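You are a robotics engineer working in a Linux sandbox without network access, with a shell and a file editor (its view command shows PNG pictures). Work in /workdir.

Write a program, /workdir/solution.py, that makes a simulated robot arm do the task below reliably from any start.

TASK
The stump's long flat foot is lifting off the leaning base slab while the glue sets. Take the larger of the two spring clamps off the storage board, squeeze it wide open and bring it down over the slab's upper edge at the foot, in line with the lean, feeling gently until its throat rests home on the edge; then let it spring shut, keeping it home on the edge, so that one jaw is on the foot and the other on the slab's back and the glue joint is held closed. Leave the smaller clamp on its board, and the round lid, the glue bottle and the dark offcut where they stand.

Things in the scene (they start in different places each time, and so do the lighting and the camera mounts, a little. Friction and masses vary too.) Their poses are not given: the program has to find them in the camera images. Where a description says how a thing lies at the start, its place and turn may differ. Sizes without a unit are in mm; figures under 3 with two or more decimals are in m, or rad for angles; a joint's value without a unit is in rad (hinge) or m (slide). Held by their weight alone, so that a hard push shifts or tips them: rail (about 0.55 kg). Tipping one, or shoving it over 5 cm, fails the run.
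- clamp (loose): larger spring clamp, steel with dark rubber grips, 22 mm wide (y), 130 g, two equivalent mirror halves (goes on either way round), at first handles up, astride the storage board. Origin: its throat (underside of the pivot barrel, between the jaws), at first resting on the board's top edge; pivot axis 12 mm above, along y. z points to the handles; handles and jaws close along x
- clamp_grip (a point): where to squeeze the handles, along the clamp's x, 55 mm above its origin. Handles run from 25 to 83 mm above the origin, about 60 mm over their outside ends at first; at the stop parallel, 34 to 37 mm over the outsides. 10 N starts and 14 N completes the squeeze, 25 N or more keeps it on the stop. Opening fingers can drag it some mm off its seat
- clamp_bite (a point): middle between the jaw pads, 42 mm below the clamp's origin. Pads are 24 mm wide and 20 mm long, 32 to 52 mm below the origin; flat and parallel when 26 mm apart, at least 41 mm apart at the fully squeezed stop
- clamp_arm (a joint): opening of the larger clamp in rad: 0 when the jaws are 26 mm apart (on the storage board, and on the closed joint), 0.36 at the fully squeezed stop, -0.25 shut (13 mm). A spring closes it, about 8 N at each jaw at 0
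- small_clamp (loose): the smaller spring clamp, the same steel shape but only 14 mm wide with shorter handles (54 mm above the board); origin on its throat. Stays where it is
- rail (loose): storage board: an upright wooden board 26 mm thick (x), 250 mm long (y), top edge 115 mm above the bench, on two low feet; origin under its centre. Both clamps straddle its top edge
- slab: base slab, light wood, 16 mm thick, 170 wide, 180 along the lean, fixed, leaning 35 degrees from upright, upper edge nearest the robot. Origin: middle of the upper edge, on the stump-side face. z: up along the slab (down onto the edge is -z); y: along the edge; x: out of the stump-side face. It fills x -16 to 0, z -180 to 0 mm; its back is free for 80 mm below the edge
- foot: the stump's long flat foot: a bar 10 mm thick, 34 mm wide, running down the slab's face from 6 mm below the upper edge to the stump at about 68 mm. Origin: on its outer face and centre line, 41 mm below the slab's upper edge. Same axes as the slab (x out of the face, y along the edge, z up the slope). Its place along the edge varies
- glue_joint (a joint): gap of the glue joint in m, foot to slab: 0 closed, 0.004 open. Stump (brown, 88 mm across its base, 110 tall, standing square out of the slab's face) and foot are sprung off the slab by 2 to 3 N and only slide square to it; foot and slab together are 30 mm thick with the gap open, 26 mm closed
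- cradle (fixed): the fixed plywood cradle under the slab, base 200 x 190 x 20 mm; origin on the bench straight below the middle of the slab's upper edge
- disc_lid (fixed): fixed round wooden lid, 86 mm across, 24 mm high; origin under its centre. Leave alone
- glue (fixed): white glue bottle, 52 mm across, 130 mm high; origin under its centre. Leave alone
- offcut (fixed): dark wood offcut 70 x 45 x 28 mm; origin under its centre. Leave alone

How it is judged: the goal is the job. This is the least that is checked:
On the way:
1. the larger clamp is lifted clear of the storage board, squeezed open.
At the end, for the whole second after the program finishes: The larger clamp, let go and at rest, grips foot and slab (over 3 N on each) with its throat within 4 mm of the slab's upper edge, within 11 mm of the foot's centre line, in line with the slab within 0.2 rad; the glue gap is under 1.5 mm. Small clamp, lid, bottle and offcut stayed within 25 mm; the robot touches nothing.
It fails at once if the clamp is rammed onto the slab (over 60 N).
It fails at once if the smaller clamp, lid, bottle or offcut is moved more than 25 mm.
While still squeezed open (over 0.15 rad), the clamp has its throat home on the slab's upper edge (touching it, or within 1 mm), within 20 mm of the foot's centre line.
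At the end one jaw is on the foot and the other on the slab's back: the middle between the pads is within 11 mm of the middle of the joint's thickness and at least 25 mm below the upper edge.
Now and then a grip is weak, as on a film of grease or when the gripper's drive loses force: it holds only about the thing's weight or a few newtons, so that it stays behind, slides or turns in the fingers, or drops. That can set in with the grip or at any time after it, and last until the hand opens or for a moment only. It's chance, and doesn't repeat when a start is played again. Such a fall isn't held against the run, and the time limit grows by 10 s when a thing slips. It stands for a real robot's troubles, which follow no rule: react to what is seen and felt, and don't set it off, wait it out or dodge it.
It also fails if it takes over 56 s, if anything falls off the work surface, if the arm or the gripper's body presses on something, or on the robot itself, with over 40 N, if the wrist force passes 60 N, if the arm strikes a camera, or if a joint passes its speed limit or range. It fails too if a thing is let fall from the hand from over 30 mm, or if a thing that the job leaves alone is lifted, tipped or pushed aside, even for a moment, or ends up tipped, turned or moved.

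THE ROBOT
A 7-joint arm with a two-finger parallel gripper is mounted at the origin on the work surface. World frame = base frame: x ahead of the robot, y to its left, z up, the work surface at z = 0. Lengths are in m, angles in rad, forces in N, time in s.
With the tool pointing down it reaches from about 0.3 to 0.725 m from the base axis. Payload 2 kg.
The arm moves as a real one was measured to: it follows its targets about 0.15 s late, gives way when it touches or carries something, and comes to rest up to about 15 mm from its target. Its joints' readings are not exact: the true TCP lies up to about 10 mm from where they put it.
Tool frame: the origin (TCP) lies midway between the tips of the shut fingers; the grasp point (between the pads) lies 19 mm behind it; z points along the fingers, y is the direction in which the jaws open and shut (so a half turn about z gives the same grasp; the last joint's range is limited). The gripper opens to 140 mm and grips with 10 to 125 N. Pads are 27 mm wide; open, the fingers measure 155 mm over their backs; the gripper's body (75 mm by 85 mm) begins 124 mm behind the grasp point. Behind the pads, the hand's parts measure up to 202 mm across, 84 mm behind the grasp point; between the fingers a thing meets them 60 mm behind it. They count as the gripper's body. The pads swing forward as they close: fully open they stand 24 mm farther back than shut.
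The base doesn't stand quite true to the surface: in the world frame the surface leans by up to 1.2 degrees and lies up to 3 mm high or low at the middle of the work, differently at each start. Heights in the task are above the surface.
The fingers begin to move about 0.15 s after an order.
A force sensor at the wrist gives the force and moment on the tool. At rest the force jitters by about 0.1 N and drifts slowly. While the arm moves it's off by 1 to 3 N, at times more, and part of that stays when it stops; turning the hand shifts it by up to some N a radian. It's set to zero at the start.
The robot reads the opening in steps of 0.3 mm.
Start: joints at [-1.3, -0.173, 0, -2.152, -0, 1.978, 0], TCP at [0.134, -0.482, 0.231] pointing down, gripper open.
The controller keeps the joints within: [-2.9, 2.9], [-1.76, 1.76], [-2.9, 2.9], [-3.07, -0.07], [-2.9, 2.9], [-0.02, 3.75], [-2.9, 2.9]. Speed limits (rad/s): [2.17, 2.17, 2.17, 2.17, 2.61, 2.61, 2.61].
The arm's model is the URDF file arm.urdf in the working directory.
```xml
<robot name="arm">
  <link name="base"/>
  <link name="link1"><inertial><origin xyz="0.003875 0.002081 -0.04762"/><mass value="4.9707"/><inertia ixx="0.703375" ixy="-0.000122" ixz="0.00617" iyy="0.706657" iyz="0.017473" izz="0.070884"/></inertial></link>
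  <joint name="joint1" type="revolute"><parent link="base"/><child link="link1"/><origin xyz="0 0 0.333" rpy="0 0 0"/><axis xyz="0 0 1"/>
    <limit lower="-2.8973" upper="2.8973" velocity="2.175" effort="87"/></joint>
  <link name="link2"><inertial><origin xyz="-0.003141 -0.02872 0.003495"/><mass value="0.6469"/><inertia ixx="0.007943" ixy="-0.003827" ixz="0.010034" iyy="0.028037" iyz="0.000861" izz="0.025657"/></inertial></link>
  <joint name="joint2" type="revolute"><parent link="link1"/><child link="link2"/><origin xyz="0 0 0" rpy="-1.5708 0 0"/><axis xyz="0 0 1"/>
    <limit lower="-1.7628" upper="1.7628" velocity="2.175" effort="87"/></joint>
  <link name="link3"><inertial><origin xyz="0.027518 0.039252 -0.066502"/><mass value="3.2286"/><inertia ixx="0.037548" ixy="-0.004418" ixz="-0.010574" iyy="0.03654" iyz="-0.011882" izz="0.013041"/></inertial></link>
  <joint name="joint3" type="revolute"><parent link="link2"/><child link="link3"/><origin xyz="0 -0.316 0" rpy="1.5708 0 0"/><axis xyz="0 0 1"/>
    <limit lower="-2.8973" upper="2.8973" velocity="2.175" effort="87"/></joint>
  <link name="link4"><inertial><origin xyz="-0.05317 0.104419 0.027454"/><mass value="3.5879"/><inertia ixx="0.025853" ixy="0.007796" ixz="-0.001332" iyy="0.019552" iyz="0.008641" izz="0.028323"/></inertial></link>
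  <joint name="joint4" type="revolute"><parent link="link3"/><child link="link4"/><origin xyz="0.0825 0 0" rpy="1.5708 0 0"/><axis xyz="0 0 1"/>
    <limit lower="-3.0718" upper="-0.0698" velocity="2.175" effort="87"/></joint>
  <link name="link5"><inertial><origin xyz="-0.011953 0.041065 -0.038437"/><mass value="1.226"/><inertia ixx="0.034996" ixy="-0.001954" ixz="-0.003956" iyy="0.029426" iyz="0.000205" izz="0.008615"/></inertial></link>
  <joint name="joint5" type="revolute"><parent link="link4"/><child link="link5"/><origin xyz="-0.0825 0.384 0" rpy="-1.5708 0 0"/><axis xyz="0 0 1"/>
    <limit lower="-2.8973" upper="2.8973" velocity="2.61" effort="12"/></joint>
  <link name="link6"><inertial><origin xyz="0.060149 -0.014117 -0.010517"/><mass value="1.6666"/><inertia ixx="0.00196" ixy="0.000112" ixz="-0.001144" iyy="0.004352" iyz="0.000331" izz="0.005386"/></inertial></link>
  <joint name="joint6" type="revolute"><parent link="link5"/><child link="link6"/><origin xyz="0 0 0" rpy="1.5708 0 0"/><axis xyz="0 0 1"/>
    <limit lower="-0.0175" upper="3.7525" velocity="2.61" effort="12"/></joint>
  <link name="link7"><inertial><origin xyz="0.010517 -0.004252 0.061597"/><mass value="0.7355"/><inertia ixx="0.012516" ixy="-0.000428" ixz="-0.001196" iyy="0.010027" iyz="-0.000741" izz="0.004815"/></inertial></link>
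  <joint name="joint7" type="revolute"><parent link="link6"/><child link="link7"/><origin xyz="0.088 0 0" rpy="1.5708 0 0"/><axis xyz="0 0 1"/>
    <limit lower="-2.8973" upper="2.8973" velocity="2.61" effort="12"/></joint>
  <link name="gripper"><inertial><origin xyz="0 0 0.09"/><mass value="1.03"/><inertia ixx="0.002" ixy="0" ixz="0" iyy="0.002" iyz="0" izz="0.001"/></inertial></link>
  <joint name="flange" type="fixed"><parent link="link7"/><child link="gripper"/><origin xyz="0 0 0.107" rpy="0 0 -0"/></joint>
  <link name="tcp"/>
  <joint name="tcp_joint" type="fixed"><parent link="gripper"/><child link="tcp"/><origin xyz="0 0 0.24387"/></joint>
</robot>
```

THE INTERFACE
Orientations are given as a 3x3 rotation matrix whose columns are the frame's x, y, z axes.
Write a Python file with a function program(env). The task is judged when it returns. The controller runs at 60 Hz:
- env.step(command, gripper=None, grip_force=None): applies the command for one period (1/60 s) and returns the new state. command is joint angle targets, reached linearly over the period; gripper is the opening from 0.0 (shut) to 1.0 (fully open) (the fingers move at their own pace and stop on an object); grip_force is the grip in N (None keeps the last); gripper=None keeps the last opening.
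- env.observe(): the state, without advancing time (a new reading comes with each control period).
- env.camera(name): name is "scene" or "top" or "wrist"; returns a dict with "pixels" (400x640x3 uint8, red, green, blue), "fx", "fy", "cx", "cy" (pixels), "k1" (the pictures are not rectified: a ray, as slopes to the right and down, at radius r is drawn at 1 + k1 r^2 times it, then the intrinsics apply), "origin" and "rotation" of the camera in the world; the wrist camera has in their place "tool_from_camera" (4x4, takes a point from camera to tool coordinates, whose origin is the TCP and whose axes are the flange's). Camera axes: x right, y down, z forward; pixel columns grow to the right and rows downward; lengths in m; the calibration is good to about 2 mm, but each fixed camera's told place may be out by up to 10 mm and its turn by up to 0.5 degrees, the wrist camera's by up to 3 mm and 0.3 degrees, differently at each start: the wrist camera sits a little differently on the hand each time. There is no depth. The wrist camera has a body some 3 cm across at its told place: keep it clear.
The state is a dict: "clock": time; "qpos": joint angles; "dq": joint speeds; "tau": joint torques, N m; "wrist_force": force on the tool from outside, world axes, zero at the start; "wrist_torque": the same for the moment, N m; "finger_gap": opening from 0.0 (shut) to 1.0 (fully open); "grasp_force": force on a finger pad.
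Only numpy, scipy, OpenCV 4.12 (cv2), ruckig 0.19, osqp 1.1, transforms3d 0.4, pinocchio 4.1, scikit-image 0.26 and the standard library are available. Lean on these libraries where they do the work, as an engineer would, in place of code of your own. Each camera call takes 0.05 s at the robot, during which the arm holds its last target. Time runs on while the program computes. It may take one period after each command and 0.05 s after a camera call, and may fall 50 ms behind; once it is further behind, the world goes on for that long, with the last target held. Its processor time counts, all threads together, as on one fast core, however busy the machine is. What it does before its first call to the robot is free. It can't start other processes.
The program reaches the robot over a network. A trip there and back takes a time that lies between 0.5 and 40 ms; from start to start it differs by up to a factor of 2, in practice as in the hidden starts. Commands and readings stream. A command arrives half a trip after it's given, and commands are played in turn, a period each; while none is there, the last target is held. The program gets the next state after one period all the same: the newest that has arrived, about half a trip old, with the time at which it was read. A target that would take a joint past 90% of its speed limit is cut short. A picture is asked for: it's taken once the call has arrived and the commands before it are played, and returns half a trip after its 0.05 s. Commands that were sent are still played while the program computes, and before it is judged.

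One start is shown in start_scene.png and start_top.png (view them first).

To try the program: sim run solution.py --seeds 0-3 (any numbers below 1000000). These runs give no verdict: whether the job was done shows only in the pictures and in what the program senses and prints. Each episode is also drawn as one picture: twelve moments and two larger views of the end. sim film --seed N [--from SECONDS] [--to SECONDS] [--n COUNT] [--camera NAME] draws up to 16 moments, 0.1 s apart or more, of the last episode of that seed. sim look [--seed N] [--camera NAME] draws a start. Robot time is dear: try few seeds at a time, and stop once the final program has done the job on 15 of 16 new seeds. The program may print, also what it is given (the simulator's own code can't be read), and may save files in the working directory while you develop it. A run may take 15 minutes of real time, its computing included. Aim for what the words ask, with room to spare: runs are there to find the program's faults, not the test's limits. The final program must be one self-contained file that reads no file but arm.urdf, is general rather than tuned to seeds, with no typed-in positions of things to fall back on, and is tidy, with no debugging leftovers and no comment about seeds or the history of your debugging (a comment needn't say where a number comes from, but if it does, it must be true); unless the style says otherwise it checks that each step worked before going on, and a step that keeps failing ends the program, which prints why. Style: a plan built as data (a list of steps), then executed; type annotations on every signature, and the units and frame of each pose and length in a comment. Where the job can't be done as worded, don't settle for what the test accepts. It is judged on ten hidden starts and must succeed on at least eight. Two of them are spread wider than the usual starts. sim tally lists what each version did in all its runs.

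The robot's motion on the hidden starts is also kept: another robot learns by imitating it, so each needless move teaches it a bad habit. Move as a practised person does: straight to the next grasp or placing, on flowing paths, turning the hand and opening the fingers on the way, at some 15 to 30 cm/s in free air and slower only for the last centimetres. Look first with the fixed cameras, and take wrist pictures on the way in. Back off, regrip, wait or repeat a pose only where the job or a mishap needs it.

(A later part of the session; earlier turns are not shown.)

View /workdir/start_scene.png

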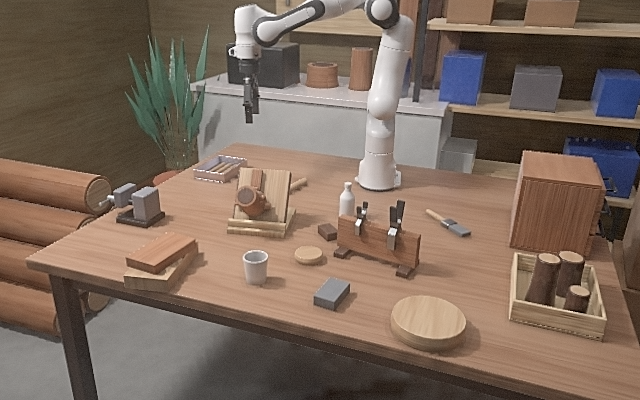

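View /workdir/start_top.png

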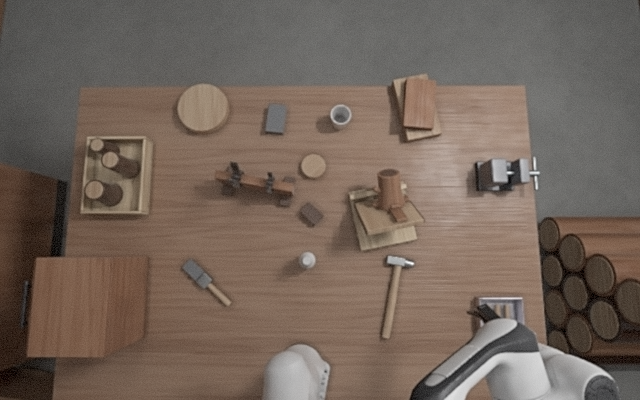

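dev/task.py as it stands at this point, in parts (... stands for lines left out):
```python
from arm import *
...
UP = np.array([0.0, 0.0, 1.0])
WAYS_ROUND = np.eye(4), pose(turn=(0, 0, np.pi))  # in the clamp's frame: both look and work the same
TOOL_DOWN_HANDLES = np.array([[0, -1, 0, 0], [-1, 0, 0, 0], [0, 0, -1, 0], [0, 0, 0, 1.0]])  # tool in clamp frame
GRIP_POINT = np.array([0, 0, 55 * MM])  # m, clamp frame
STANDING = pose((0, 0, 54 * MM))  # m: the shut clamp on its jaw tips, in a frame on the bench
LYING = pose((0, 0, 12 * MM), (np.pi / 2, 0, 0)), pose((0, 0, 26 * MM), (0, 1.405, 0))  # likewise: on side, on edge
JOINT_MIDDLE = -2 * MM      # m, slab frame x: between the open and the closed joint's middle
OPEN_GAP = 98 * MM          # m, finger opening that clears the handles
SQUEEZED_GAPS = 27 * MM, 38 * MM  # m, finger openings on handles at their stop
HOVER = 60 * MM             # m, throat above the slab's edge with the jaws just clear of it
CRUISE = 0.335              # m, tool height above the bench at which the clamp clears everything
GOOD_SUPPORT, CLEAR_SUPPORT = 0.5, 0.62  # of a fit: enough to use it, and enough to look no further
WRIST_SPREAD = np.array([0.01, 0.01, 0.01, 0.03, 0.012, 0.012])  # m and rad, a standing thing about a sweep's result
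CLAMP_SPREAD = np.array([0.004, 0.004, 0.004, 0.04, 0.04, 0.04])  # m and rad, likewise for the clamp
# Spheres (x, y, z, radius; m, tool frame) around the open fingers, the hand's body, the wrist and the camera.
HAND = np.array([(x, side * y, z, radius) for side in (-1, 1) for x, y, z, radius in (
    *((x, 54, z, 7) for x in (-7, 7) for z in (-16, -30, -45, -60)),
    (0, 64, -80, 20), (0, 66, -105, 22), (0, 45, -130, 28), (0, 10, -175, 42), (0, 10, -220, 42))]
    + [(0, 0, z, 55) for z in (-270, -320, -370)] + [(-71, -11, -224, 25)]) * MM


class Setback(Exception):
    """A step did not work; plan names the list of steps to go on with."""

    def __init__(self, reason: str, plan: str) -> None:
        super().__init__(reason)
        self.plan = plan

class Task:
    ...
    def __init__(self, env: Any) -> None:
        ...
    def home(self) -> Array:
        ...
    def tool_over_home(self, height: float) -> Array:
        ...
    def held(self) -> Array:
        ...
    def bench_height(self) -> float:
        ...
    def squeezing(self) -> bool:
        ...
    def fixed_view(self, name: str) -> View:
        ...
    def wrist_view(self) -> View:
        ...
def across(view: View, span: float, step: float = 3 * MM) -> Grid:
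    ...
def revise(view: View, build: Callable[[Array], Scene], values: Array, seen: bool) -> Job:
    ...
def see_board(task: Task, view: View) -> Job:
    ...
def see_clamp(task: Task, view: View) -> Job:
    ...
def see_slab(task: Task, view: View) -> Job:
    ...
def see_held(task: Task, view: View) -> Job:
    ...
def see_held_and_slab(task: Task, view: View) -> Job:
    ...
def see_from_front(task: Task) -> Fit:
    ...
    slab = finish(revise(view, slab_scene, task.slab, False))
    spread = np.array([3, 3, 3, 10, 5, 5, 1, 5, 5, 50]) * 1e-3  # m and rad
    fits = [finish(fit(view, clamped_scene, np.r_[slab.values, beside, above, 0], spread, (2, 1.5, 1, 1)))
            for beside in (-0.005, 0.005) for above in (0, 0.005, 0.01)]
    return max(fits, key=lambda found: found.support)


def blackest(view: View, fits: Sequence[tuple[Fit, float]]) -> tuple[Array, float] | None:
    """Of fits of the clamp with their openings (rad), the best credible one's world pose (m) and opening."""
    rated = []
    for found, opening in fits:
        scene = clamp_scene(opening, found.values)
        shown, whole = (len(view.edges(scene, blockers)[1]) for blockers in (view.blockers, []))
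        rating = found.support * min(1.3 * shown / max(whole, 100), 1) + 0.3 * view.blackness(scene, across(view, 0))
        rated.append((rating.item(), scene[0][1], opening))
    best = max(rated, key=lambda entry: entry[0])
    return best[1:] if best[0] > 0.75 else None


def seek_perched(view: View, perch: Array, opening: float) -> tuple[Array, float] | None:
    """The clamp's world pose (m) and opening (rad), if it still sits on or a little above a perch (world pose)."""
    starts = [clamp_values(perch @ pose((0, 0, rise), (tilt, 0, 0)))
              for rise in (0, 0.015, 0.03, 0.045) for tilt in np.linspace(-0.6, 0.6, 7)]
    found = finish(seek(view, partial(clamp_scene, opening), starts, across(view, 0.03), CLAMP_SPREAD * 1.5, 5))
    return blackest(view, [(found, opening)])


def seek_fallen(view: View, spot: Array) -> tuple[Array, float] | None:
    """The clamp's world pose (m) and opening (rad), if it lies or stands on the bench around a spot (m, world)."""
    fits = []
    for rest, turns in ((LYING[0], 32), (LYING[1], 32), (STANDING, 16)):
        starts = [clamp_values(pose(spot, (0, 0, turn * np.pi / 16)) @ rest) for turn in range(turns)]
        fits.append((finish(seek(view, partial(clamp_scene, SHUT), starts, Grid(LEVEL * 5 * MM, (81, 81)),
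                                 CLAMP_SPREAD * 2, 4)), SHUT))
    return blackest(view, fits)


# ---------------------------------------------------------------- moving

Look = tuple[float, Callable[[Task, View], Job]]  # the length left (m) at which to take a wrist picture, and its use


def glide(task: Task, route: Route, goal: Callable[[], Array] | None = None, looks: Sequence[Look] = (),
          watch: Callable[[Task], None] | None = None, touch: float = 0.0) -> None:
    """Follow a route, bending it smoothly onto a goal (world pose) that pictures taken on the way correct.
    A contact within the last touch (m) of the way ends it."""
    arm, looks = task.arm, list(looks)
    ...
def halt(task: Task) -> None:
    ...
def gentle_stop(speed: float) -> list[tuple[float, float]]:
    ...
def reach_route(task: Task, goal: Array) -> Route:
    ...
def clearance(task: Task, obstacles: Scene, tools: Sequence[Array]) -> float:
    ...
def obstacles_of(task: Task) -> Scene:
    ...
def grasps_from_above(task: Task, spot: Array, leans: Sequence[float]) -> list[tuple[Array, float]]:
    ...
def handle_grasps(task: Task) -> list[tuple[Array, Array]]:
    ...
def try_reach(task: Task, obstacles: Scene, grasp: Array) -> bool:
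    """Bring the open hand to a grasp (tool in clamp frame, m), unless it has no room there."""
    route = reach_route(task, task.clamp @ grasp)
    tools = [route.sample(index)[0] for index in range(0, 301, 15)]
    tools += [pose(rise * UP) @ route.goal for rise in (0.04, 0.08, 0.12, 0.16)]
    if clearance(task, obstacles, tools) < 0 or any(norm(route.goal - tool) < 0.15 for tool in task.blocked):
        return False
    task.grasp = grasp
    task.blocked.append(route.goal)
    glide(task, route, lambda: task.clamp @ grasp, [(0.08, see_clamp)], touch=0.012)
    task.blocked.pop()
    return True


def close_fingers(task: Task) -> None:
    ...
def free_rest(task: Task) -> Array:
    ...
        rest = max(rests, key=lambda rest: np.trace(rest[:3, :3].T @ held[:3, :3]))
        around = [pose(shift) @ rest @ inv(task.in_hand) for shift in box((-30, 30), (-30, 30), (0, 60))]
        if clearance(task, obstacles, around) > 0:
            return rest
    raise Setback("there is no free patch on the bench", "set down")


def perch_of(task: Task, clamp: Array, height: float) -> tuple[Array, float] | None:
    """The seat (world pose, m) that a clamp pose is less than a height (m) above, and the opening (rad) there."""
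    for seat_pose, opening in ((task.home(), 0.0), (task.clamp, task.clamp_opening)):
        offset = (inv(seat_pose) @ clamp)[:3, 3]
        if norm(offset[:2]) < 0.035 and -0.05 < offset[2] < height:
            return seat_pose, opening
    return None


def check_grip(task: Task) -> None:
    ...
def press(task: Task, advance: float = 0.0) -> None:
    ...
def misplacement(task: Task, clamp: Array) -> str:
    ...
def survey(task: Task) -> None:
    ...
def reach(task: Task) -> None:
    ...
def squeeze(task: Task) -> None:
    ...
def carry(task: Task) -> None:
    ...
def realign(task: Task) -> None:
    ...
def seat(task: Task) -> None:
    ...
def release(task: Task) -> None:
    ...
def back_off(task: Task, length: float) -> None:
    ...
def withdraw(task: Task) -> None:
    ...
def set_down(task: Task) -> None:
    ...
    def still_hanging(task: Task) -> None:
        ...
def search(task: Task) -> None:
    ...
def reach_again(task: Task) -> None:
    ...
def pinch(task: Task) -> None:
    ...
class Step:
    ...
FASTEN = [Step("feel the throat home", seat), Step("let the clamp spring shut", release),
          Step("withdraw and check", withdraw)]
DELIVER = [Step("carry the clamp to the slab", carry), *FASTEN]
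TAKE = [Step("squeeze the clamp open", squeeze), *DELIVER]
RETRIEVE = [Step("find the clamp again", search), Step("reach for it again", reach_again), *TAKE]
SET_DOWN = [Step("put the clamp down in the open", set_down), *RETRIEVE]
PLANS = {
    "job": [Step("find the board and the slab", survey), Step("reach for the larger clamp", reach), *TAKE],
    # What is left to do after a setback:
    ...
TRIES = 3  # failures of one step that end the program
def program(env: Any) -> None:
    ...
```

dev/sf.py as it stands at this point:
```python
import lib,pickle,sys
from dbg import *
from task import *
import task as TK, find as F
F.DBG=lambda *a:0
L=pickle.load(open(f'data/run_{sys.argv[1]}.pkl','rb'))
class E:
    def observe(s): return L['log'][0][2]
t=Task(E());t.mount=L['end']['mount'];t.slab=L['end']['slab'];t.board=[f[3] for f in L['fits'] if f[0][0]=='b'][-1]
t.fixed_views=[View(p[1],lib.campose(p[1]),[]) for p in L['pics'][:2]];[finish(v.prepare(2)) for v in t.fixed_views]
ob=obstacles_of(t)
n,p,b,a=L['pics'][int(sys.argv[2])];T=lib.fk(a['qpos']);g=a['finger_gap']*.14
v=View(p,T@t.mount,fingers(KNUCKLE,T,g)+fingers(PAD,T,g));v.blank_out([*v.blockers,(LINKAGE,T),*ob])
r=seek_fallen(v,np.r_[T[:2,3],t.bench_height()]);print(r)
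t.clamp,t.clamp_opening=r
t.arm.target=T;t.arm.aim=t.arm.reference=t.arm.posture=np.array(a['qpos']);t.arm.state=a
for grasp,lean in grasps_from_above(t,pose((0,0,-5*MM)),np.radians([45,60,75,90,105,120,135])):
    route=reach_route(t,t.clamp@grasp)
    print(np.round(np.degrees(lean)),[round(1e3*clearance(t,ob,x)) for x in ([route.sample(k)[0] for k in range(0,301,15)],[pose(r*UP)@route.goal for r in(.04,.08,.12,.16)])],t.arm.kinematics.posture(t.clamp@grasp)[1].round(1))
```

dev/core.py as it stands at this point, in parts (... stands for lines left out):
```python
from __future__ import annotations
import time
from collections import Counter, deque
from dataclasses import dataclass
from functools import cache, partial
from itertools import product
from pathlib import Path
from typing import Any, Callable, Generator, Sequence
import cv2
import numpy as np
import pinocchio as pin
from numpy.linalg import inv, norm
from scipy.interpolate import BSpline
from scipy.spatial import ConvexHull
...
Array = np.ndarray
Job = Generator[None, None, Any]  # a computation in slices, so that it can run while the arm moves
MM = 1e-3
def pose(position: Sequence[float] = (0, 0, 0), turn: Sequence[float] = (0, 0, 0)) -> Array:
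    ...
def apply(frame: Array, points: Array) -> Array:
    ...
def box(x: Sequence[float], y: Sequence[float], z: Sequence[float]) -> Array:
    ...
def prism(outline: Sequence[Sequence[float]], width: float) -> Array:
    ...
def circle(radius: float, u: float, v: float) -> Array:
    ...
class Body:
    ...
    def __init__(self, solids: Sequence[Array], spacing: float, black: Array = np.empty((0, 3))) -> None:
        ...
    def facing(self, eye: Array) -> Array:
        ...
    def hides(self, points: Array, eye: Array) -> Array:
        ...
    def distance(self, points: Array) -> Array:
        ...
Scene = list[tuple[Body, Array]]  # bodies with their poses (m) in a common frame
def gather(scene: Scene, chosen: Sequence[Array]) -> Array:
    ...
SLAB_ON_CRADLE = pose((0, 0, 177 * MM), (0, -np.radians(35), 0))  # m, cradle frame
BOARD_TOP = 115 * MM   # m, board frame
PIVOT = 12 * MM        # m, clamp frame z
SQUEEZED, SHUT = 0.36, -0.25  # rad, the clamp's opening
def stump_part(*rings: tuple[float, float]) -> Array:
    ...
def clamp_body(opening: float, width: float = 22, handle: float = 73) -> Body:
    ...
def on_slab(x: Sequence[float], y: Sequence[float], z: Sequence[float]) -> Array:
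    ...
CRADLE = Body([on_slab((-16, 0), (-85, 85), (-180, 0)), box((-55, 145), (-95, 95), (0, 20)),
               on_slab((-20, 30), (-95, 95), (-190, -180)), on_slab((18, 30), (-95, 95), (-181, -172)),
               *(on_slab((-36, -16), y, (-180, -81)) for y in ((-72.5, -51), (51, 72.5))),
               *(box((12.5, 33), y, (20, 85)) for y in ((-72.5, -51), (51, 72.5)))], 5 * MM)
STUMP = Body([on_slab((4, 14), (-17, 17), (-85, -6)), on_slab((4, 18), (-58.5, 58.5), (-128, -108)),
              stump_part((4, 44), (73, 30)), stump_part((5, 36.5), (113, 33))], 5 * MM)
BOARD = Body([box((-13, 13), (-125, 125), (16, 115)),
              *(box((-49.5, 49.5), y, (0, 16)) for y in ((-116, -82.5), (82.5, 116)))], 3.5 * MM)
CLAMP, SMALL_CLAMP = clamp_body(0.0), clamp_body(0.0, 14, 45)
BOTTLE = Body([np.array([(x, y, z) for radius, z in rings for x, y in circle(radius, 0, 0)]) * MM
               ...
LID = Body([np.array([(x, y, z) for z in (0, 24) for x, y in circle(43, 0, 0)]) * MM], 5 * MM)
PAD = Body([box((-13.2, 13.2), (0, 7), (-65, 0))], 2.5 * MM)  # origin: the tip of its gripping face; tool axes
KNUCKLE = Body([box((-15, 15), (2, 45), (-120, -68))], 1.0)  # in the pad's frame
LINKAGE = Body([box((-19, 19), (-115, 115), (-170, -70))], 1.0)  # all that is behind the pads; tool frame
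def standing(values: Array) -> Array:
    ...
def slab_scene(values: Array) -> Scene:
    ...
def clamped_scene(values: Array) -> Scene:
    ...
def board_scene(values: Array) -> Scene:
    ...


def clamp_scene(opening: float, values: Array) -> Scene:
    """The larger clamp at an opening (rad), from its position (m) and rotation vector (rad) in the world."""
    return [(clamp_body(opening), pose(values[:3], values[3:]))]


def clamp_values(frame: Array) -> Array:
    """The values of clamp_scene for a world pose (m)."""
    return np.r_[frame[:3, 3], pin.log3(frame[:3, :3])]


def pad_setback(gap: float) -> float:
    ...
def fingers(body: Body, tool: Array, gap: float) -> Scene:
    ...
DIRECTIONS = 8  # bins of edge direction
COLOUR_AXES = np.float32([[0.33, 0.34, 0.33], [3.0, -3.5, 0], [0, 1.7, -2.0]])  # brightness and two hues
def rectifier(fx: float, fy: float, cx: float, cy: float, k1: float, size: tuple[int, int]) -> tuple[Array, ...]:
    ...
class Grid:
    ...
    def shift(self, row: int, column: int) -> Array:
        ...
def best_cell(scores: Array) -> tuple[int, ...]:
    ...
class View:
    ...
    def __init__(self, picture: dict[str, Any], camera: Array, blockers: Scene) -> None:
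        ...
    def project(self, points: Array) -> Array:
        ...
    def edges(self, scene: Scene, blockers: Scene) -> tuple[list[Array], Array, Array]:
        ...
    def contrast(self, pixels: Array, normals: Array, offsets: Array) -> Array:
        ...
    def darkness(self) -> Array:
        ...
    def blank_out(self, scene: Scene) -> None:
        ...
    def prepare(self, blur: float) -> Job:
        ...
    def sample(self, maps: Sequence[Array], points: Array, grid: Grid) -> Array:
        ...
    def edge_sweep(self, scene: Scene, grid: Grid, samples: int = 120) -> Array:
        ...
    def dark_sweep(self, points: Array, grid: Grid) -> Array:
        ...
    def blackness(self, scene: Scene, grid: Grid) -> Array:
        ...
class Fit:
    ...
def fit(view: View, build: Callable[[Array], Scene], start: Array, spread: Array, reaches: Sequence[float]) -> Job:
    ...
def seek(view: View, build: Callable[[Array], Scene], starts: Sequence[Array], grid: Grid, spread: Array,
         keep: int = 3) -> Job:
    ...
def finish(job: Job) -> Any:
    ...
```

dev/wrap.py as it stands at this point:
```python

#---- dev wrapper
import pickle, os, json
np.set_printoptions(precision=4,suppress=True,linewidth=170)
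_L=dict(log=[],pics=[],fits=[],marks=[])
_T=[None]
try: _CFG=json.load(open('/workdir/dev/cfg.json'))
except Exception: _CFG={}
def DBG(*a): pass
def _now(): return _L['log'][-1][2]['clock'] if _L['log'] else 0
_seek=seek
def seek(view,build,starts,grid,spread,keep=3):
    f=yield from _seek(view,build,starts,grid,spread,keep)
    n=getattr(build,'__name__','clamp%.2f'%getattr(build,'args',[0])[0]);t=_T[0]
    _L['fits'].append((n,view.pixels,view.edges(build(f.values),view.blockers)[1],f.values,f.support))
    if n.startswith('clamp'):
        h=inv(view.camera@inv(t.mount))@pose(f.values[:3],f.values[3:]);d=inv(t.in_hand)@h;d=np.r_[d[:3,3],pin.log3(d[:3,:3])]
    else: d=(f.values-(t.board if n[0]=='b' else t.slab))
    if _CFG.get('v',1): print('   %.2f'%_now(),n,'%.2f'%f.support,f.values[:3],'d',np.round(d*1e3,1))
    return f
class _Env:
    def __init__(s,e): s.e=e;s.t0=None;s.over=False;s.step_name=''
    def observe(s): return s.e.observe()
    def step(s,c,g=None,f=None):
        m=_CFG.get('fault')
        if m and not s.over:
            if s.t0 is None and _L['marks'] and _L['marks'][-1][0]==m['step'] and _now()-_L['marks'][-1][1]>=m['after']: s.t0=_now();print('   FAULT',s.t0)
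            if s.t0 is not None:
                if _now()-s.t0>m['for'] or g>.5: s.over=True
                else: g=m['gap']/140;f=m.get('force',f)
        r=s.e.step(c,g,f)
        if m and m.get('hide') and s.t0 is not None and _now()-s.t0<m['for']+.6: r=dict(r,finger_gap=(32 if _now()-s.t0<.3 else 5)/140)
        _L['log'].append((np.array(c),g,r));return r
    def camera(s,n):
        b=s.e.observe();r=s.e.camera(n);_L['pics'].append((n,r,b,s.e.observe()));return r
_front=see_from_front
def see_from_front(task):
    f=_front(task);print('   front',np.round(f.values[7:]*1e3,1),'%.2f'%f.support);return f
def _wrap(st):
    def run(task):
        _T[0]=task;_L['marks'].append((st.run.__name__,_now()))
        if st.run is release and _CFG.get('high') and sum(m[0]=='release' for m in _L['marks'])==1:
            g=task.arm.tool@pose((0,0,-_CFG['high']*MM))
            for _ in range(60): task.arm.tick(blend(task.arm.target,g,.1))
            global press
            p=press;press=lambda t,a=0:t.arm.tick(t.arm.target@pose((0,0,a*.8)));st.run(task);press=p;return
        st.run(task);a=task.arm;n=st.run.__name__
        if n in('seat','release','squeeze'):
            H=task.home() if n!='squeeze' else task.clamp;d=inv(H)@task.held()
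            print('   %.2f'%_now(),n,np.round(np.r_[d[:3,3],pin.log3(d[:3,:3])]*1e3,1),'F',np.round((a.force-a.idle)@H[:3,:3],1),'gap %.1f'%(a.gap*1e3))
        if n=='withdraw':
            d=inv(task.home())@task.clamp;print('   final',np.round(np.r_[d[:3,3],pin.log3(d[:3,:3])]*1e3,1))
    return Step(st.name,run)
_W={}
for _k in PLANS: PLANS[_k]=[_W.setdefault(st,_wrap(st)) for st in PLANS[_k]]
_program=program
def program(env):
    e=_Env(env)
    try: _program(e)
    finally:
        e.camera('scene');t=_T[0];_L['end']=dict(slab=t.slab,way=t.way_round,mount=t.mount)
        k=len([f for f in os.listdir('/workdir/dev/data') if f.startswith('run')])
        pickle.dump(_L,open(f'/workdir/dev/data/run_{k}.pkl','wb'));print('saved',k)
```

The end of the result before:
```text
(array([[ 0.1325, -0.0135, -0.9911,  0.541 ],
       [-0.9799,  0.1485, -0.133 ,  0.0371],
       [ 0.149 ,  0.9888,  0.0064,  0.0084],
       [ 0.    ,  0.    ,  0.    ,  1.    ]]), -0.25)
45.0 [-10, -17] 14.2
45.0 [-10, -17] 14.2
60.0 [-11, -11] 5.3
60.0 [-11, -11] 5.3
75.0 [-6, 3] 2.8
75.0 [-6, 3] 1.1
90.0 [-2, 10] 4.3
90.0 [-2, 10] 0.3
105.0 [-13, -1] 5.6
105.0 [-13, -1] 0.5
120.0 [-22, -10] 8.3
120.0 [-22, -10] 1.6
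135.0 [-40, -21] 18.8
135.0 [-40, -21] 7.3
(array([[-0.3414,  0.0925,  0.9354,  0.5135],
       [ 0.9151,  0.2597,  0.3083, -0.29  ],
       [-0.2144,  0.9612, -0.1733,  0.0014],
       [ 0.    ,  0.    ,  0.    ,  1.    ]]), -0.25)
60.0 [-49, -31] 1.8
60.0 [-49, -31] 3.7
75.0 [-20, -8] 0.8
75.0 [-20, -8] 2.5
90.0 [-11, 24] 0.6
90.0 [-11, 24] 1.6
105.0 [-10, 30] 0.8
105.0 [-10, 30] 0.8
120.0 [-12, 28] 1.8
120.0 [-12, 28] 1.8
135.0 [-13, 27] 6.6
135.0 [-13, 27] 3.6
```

```bash
cd /workdir/dev; export OMP_NUM_THREADS=1 OPENBLAS_NUM_THREADS=1; python - <<'E'
def rep(a,b):
    global s
    assert s.count(a)>=1,a
    s=s.replace(a,b)
def between(a,b,new):
    global s
    i=s.index(a);j=s.index(b);s=s[:i]+new+s[j:]
s=open('task.py').read()
between("def seek_fallen","# ---------------------------------------------------------------- moving",'''def seek_fallen(view: View, spot: Array) -> tuple[Array, float] | None:
    """The clamp's world pose (m) and opening (rad), if it lies or stands on the bench around a spot (m, world)."""
    build, fits = partial(clamp_scene, SHUT), []
    for rest, turns in ((LYING[0], 32), (LYING[1], 32), (STANDING, 16)):
        starts = [clamp_values(pose(spot, (0, 0, turn * np.pi / 16)) @ rest) for turn in range(turns)]
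        flat = finish(seek(view, build, starts, Grid(LEVEL * 5 * MM, (81, 81)), CLAMP_SPREAD * 2, 4)).values
        for tilt in product((-0.2, 0, 0.2), (-0.2, 0, 0.2), [0]):  # it may rest against something
            tilted = pose(flat[:3], tilt) @ pose(turn=flat[3:])
            sunk = spot[2] - apply(tilted, clamp_body(SHUT).points)[:, 2].min()
            tilted[:3, 3] += sunk * (view.eye - flat[:3]) / (view.eye[2] - flat[2])
            fits.append((finish(fit(view, build, clamp_values(tilted), CLAMP_SPREAD, (2.5, 1.5, 1))), SHUT))
    return blackest(view, fits)


''')
rep("found.support * min(1.3 * shown / max(whole, 100), 1)","found.support * min(0.15 + shown / max(whole, 100), 1)")
rep("clearance(task, obstacles, tools) < 0 or any(norm(route.goal - tool) < 0.15 for tool in task.blocked):","clearance(task, obstacles, tools) < -3 * MM or any(norm(route.goal - old) < 0.15 for old in task.blocked):")
open('task.py','w').write(s)
E
python sf.py 13 5; time python sf.py 23 5
```

```text
(array([[ 0.1359, -0.1874, -0.9728,  0.5431],
       [-0.9888,  0.0351, -0.1449,  0.0418],
       [ 0.0613,  0.9817, -0.1805,  0.0288],
       [ 0.    ,  0.    ,  0.    ,  1.    ]]), -0.25)
60.0 [-16, -17] 10.9
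60.0 [-16, -17] 10.9
75.0 [-14, -1] 2.6
75.0 [-14, -1] 2.6
90.0 [-7, 13] 5.0
90.0 [-7, 13] 0.6
105.0 [4, 13] 5.8
105.0 [4, 13] 0.2
120.0 [-8, 1] 7.1
120.0 [-8, 1] 0.6
135.0 [-20, -6] 10.3
135.0 [-20, -6] 2.1
(array([[ 0.9452, -0.3233, -0.0457,  0.5152],
       [ 0.3264,  0.9328,  0.1528, -0.2712],
       [-0.0067, -0.1594,  0.9872,  0.0554],
       [ 0.    ,  0.    ,  0.    ,  1.    ]]), -0.25)
45.0 [-3, 5] 2.0
45.0 [-3, 5] 2.8
60.0 [9, 4] 6.4
60.0 [10, 4] 7.1

real	0m1.347s
user	0m1.283s
sys	0m0.060s
```

```bash
cd /workdir/dev; export OMP_NUM_THREADS=1 OPENBLAS_NUM_THREADS=1; python - <<'E'
s=open('sf.py').read()
s=s.replace("r=seek_fallen(","""_b=TK.blackest
def bl(view,fits):
    ims=[]
    for f,o in fits[:9]+fits[13:14]+fits[18:]:
        sc=clamp_scene(o,f.values);print('  ',f.values[:3],sc[0][1][2,:3],round(f.support,2),[len(view.edges(sc,b)[1]) for b in (view.blockers,[])],view.blackness(sc,across(view,0)))
        ims.append(overlay(view,sc,size=(380,300)))
    sheet(ims[:15],5)
    return _b(view,fits)
TK.blackest=bl
r=seek_fallen(""")
open('sf.py','w').write(s)
E
python sf.py 13 5 | head -19; echo; python sf.py 23 5 | head -19
```

View /workdir/dev/z.png

```text
   [0.5432 0.0406 0.0294] [ 0.2399  0.9564 -0.1666] 0.64 [241, 241] [[0.6294]]
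   [0.5417 0.039  0.0208] [0.226  0.974  0.0138] 0.69 [223, 223] [[0.5363]]
   [0.5413 0.0403 0.0269] [0.2105 0.9684 0.1336] 0.71 [212, 212] [[0.587]]
   [0.543  0.0405 0.0267] [ 0.1703  0.9702 -0.1725] 0.65 [243, 243] [[0.6073]]
   [0.5414 0.0385 0.0161] [0.1567 0.9876 0.0143] 0.71 [222, 222] [[0.5363]]
   [0.541  0.0401 0.0242] [0.1362 0.9815 0.1343] 0.7 [221, 221] [[0.587]]
   [0.5431 0.0418 0.0288] [ 0.0613  0.9817 -0.1805] 0.66 [248, 248] [[0.8165]]
   [0.541  0.039  0.0141] [0.0457 0.9989 0.0031] 0.66 [220, 220] [[0.5363]]
   [0.5406 0.0401 0.022 ] [0.0335 0.99   0.1372] 0.62 [218, 218] [[0.5393]]
   [0.5236 0.0191 0.03  ] [-0.9747  0.1108  0.1941] 0.51 [193, 193] [[0.5833]]
   [0.5526 0.1003 0.0603] [-0.235  -0.1189  0.9647] 0.29 [207, 207] [[0.1257]]
   [0.5543 0.1064 0.0612] [-0.1681  0.0224  0.9855] 0.38 [120, 120] [[0.]]
   [0.5538 0.1015 0.0612] [-0.2061  0.1336  0.9694] 0.4 [205, 205] [[0.]]
   [0.5519 0.1024 0.0601] [-0.024  -0.1541  0.9878] 0.3 [211, 211] [[0.1704]]
   [0.553  0.1045 0.0568] [-0.014   0.0181  0.9997] 0.4 [109, 109] [[0.1098]]
   [0.552  0.1055 0.0594] [0.0254 0.1974 0.98  ] 0.4 [214, 214] [[0.0893]]
   [0.5536 0.1    0.0612] [ 0.1596 -0.2184  0.9627] 0.27 [219, 219] [[0.471]]
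   [0.552  0.1016 0.0611] [0.1732 0.0151 0.9848] 0.39 [104, 104] [[0.0754]]
   [0.5533 0.1069 0.062 ] [0.254  0.1588 0.9541] 0.34 [199, 199] [[0.0856]]

   [ 0.5164 -0.2843  0.0252] [-0.3748  0.922  -0.097 ] 0.56 [198, 219] [[0.2737]]
   [ 0.5179 -0.2789  0.0382] [-0.3145  0.9207 -0.2309] 0.55 [200, 217] [[0.1477]]
   [ 0.5194 -0.2755  0.0491] [-0.2953  0.8603 -0.4156] 0.58 [231, 256] [[0.231]]
   [ 0.5151 -0.2863  0.0157] [-0.242   0.9687 -0.0563] 0.66 [200, 221] [[0.2522]]
   [ 0.5159 -0.2829  0.0258] [-0.2096  0.963  -0.1696] 0.62 [184, 203] [[0.1927]]
   [ 0.5183 -0.2772  0.04  ] [-0.1889  0.9238 -0.3331] 0.56 [204, 227] [[0.3876]]
   [ 0.516  -0.2849  0.0135] [-0.0986  0.994   0.0466] 0.64 [249, 267] [[0.2052]]
   [ 0.5145 -0.2854  0.0156] [-0.111   0.9889 -0.0988] 0.66 [195, 215] [[0.2503]]
   [ 0.5177 -0.2808  0.0347] [ 0.0047  0.9669 -0.2551] 0.51 [224, 253] [[0.231]]
   [ 0.5139 -0.2747  0.0293] [-0.976   0.1784  0.1248] 0.49 [109, 112] [[0.2795]]
   [ 0.5135 -0.2746  0.0561] [ 0.084  -0.4429  0.8926] 0.4 [223, 223] [[0.3382]]
   [ 0.5164 -0.2763  0.0585] [-0.128  -0.3391  0.932 ] 0.43 [198, 199] [[0.6209]]
   [ 0.5182 -0.2755  0.0607] [-0.2825 -0.2645  0.9221] 0.53 [188, 189] [[0.6146]]
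   [ 0.5139 -0.2727  0.0587] [ 0.1587 -0.2169  0.9632] 0.39 [116, 118] [[0.5406]]
   [ 0.5152 -0.2712  0.0554] [-0.0067 -0.1594  0.9872] 0.56 [177, 183] [[0.641]]
   [ 0.5164 -0.2714  0.0584] [-0.1762 -0.1673  0.97  ] 0.5 [179, 184] [[0.6004]]
   [ 0.5138 -0.2719  0.0584] [ 0.2506 -0.0998  0.9629] 0.47 [206, 209] [[0.2726]]
   [ 0.5139 -0.2714  0.0551] [ 0.0398 -0.0283  0.9988] 0.43 [208, 215] [[0.5482]]
   [ 0.5145 -0.2725  0.0588] [-0.145   0.0416  0.9886] 0.44 [220, 237] [[0.4948]]
```

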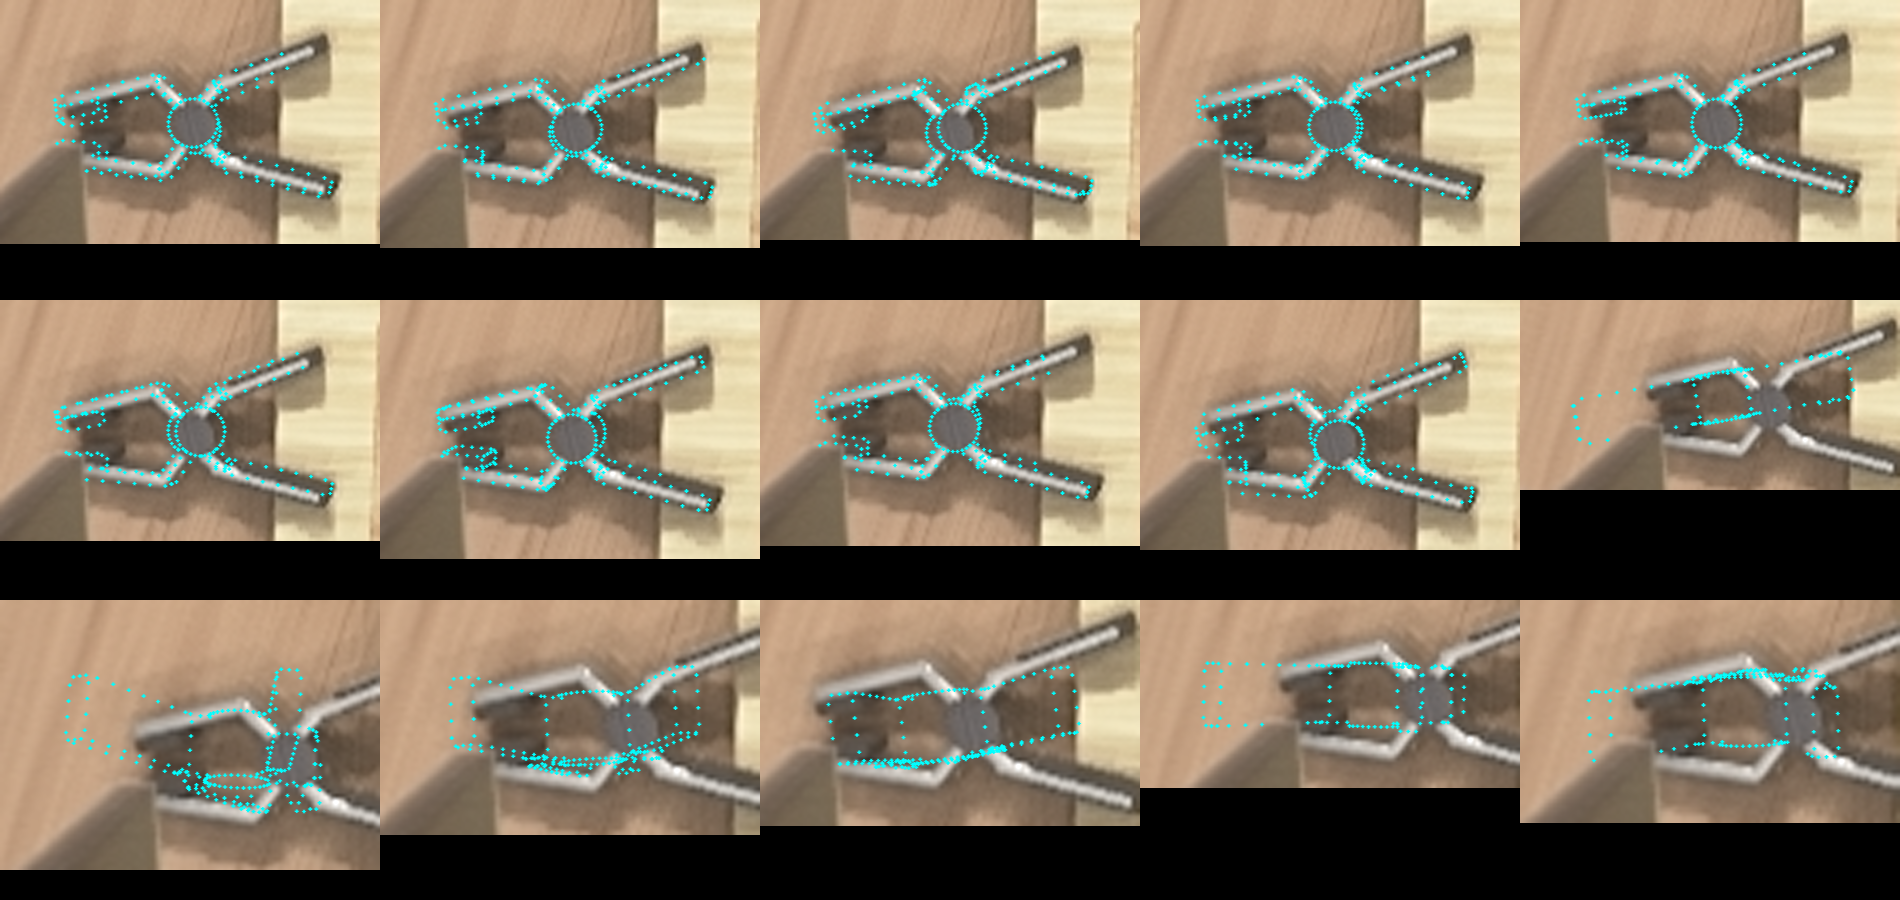

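```bash
cd /workdir/dev; export OMP_NUM_THREADS=1 OPENBLAS_NUM_THREADS=1; python - <<'E'
def rep(a,b):
    global s
    assert s.count(a)>=1,a
    s=s.replace(a,b)
def between(a,b,new):
    global s
    i=s.index(a);j=s.index(b);s=s[:i]+new+s[j:]
s=open('task.py').read()
between("def blackest","# ---------------------------------------------------------------- moving",'''def credibility(view: View, scene: Scene, support: float) -> float:
    """A clamp fit's support, lowered if much of it is hidden and raised if it is dark; sound above CLEAR_SUPPORT."""
    shown, whole = (len(view.edges(scene, blockers)[1]) for blockers in (view.blockers, []))
    return support * min(0.2 + shown / max(whole, 100), 1) + 0.1 * view.blackness(scene, across(view, 0)).item()


def seek_perched(view: View, perch: Array, opening: float) -> Sighting | None:
    """The clamp, if it still sits on or a little above a perch (world pose, m) with an opening (rad)."""
    build = partial(clamp_scene, opening)
    starts = [clamp_values(perch @ pose((0, 0, rise), (tilt, 0, 0)))
              for rise in (0, 0.015, 0.03, 0.045) for tilt in np.linspace(-0.6, 0.6, 7)]
    found = finish(seek(view, build, starts, across(view, 0.03), CLAMP_SPREAD * 1.5, 8))
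    scene = build(found.values)
    return (scene[0][1], opening) if credibility(view, scene, found.support) > CLEAR_SUPPORT else None


def seek_fallen(view: View, spot: Array) -> Sighting | None:
    """The clamp, if it lies or stands on the bench around a spot (m, world)."""
    rated = []
    for rest, turns in ((LYING[0], 32), (LYING[1], 32), (STANDING, 16)):
        build = partial(fallen_scene, rest)
        starts = [np.r_[spot, turn * np.pi / 16, 0, 0] for turn in range(turns)]
        found = finish(seek(view, build, starts, Grid(LEVEL * 5 * MM, (91, 91)), FALLEN_SPREAD, 6))
        rated.append((credibility(view, build(found.values), found.support), build(found.values)[0][1]))
    rating, clamp = max(rated, key=lambda entry: entry[0])
    return (clamp, SHUT) if rating > CLEAR_SUPPORT else None


''')
rep("# Spheres (x, y","FALLEN_SPREAD = np.array([0.008, 0.008, 0.001, 0.08, 0.008, 0.008])  # m and rad, likewise for the clamp on the bench\n# Spheres (x, y")
rep("class Setback(","Sighting = tuple[Array, float]  # the clamp's world pose (m) and its opening (rad)\n\n\nclass Setback(")
rep('mm\n\n\nSighting','mm\nSighting') if 'mm\n\n\nSighting' in s else 0
rep("* MM\n\n\nSighting","* MM\nSighting")
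rep("height: float) -> tuple[Array, float] | None:","height: float) -> Sighting | None:")
open('task.py','w').write(s)
s=open('core.py').read()
rep('''def clamp_values(''','''def fallen_scene(rest: Array, values: Array) -> Scene:
    """The shut clamp at a resting pose (m) in a frame on the bench, from that frame's six pose values."""
    return [(clamp_body(SHUT), standing(values) @ rest)]


def clamp_values(''')
open('core.py','w').write(s)
s=open('sf.py').read()
between("_b=TK.blackest","r=seek_fallen(",'''_b=TK.credibility;ims=[]
def bl(view,sc,sup):
    r=_b(view,sc,sup);print('  ',sc[0][1][:3,3],sc[0][1][2,:3],round(sup,2),round(r,2));ims.append(overlay(view,sc,size=(380,300)));sheet(ims,3);return r
TK.credibility=bl
''')
open('sf.py','w').write(s)
s=open('wrap.py').read()
rep("n=getattr(build,'__name__','clamp%.2f'%getattr(build,'args',[0])[0]);t=_T[0]","n=getattr(build,'__name__',None) or ('fallen' if build.func is fallen_scene else 'clamp%.2f'%build.args[0]);t=_T[0]")
rep("    else: d=(f","    elif n=='fallen': d=f.values[3:]\n    else: d=(f")
open('wrap.py','w').write(s)
E
python sf.py 13 5; echo; python sf.py 23 5; python sf.py 23 6
```

```text
   [0.541  0.0395 0.0152] [0.013  0.9999 0.0015] 0.66 0.72
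   [ 0.4886 -0.0008  0.0297] [-0.9858 -0.0183  0.1671] 0.41 0.48
   [0.5357 0.099  0.0581] [-0.0023  0.0084  1.    ] 0.6 0.63
(array([[ 0.1387, -0.0004, -0.9903,  0.541 ],
       [-0.9903,  0.0131, -0.1387,  0.0395],
       [ 0.013 ,  0.9999,  0.0015,  0.0152],
       [ 0.    ,  0.    ,  0.    ,  1.    ]]), -0.25)
45.0 [-13, -19] 14.2
45.0 [-13, -19] 14.2
60.0 [-25, -15] 7.3
60.0 [-25, -15] 5.9
75.0 [-13, 3] 4.1
75.0 [-13, 3] 0.9
90.0 [-4, 11] 4.9
90.0 [-4, 11] 0.3
105.0 [0, 8] 6.0
105.0 [-1, 8] 0.4
120.0 [-16, -7] 8.5
120.0 [-16, -7] 1.6
135.0 [-40, -14] 16.6
135.0 [-40, -14] 7.1

   [ 0.5155 -0.2847  0.0116] [-0.0126  0.9999  0.0048] 0.62 0.64
   [ 0.5128 -0.2755  0.0261] [-0.9864  0.0194  0.1631] 0.41 0.43
   [ 0.5115 -0.2712  0.0541] [ 0.0026 -0.0193  0.9998] 0.44 0.49
(array([[-0.3538, -0.009 ,  0.9353,  0.5155],
       [ 0.9352,  0.0101,  0.3539, -0.2847],
       [-0.0126,  0.9999,  0.0048,  0.0116],
       [ 0.    ,  0.    ,  0.    ,  1.    ]]), -0.25)
45.0 [-46, -40] 3.4
45.0 [-46, -40] 3.9
60.0 [-30, -4] 1.3
60.0 [-30, -4] 1.8
75.0 [4, 27] 0.4
75.0 [-4, 27] 0.6
90.0 [21, 45] 0.2
90.0 [21, 45] 0.3
105.0 [22, 48] 0.6
105.0 [22, 48] 0.6
120.0 [22, 53] 1.6
120.0 [22, 53] 1.6
135.0 [20, 59] 2.9
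135.0 [20, 59] 2.5
   [ 0.5176 -0.2854  0.0123] [-0.0081  0.9999  0.0085] 0.62 0.65
   [ 0.5508 -0.2576  0.0265] [-0.9861  0.0048  0.1659] 0.55 0.61
   [ 0.5098 -0.2738  0.0542] [ 0.0033 -0.0205  0.9998] 0.49 0.55
(array([[-0.3503, -0.0108,  0.9366,  0.5176],
       [ 0.9366,  0.0046,  0.3504, -0.2854],
       [-0.0081,  0.9999,  0.0085,  0.0123],
       [ 0.    ,  0.    ,  0.    ,  1.    ]]), -0.25)
45.0 [-41, -40] 3.5
45.0 [-41, -40] 4.0
60.0 [-28, -4] 1.3
60.0 [-28, -4] 1.8
75.0 [3, 26] 0.4
75.0 [-2, 26] 0.6
90.0 [21, 44] 0.2
90.0 [21, 44] 0.3
105.0 [22, 47] 0.6
105.0 [22, 47] 0.6
120.0 [22, 51] 1.6
120.0 [22, 51] 1.6
135.0 [21, 58] 2.8
135.0 [21, 58] 2.5
```

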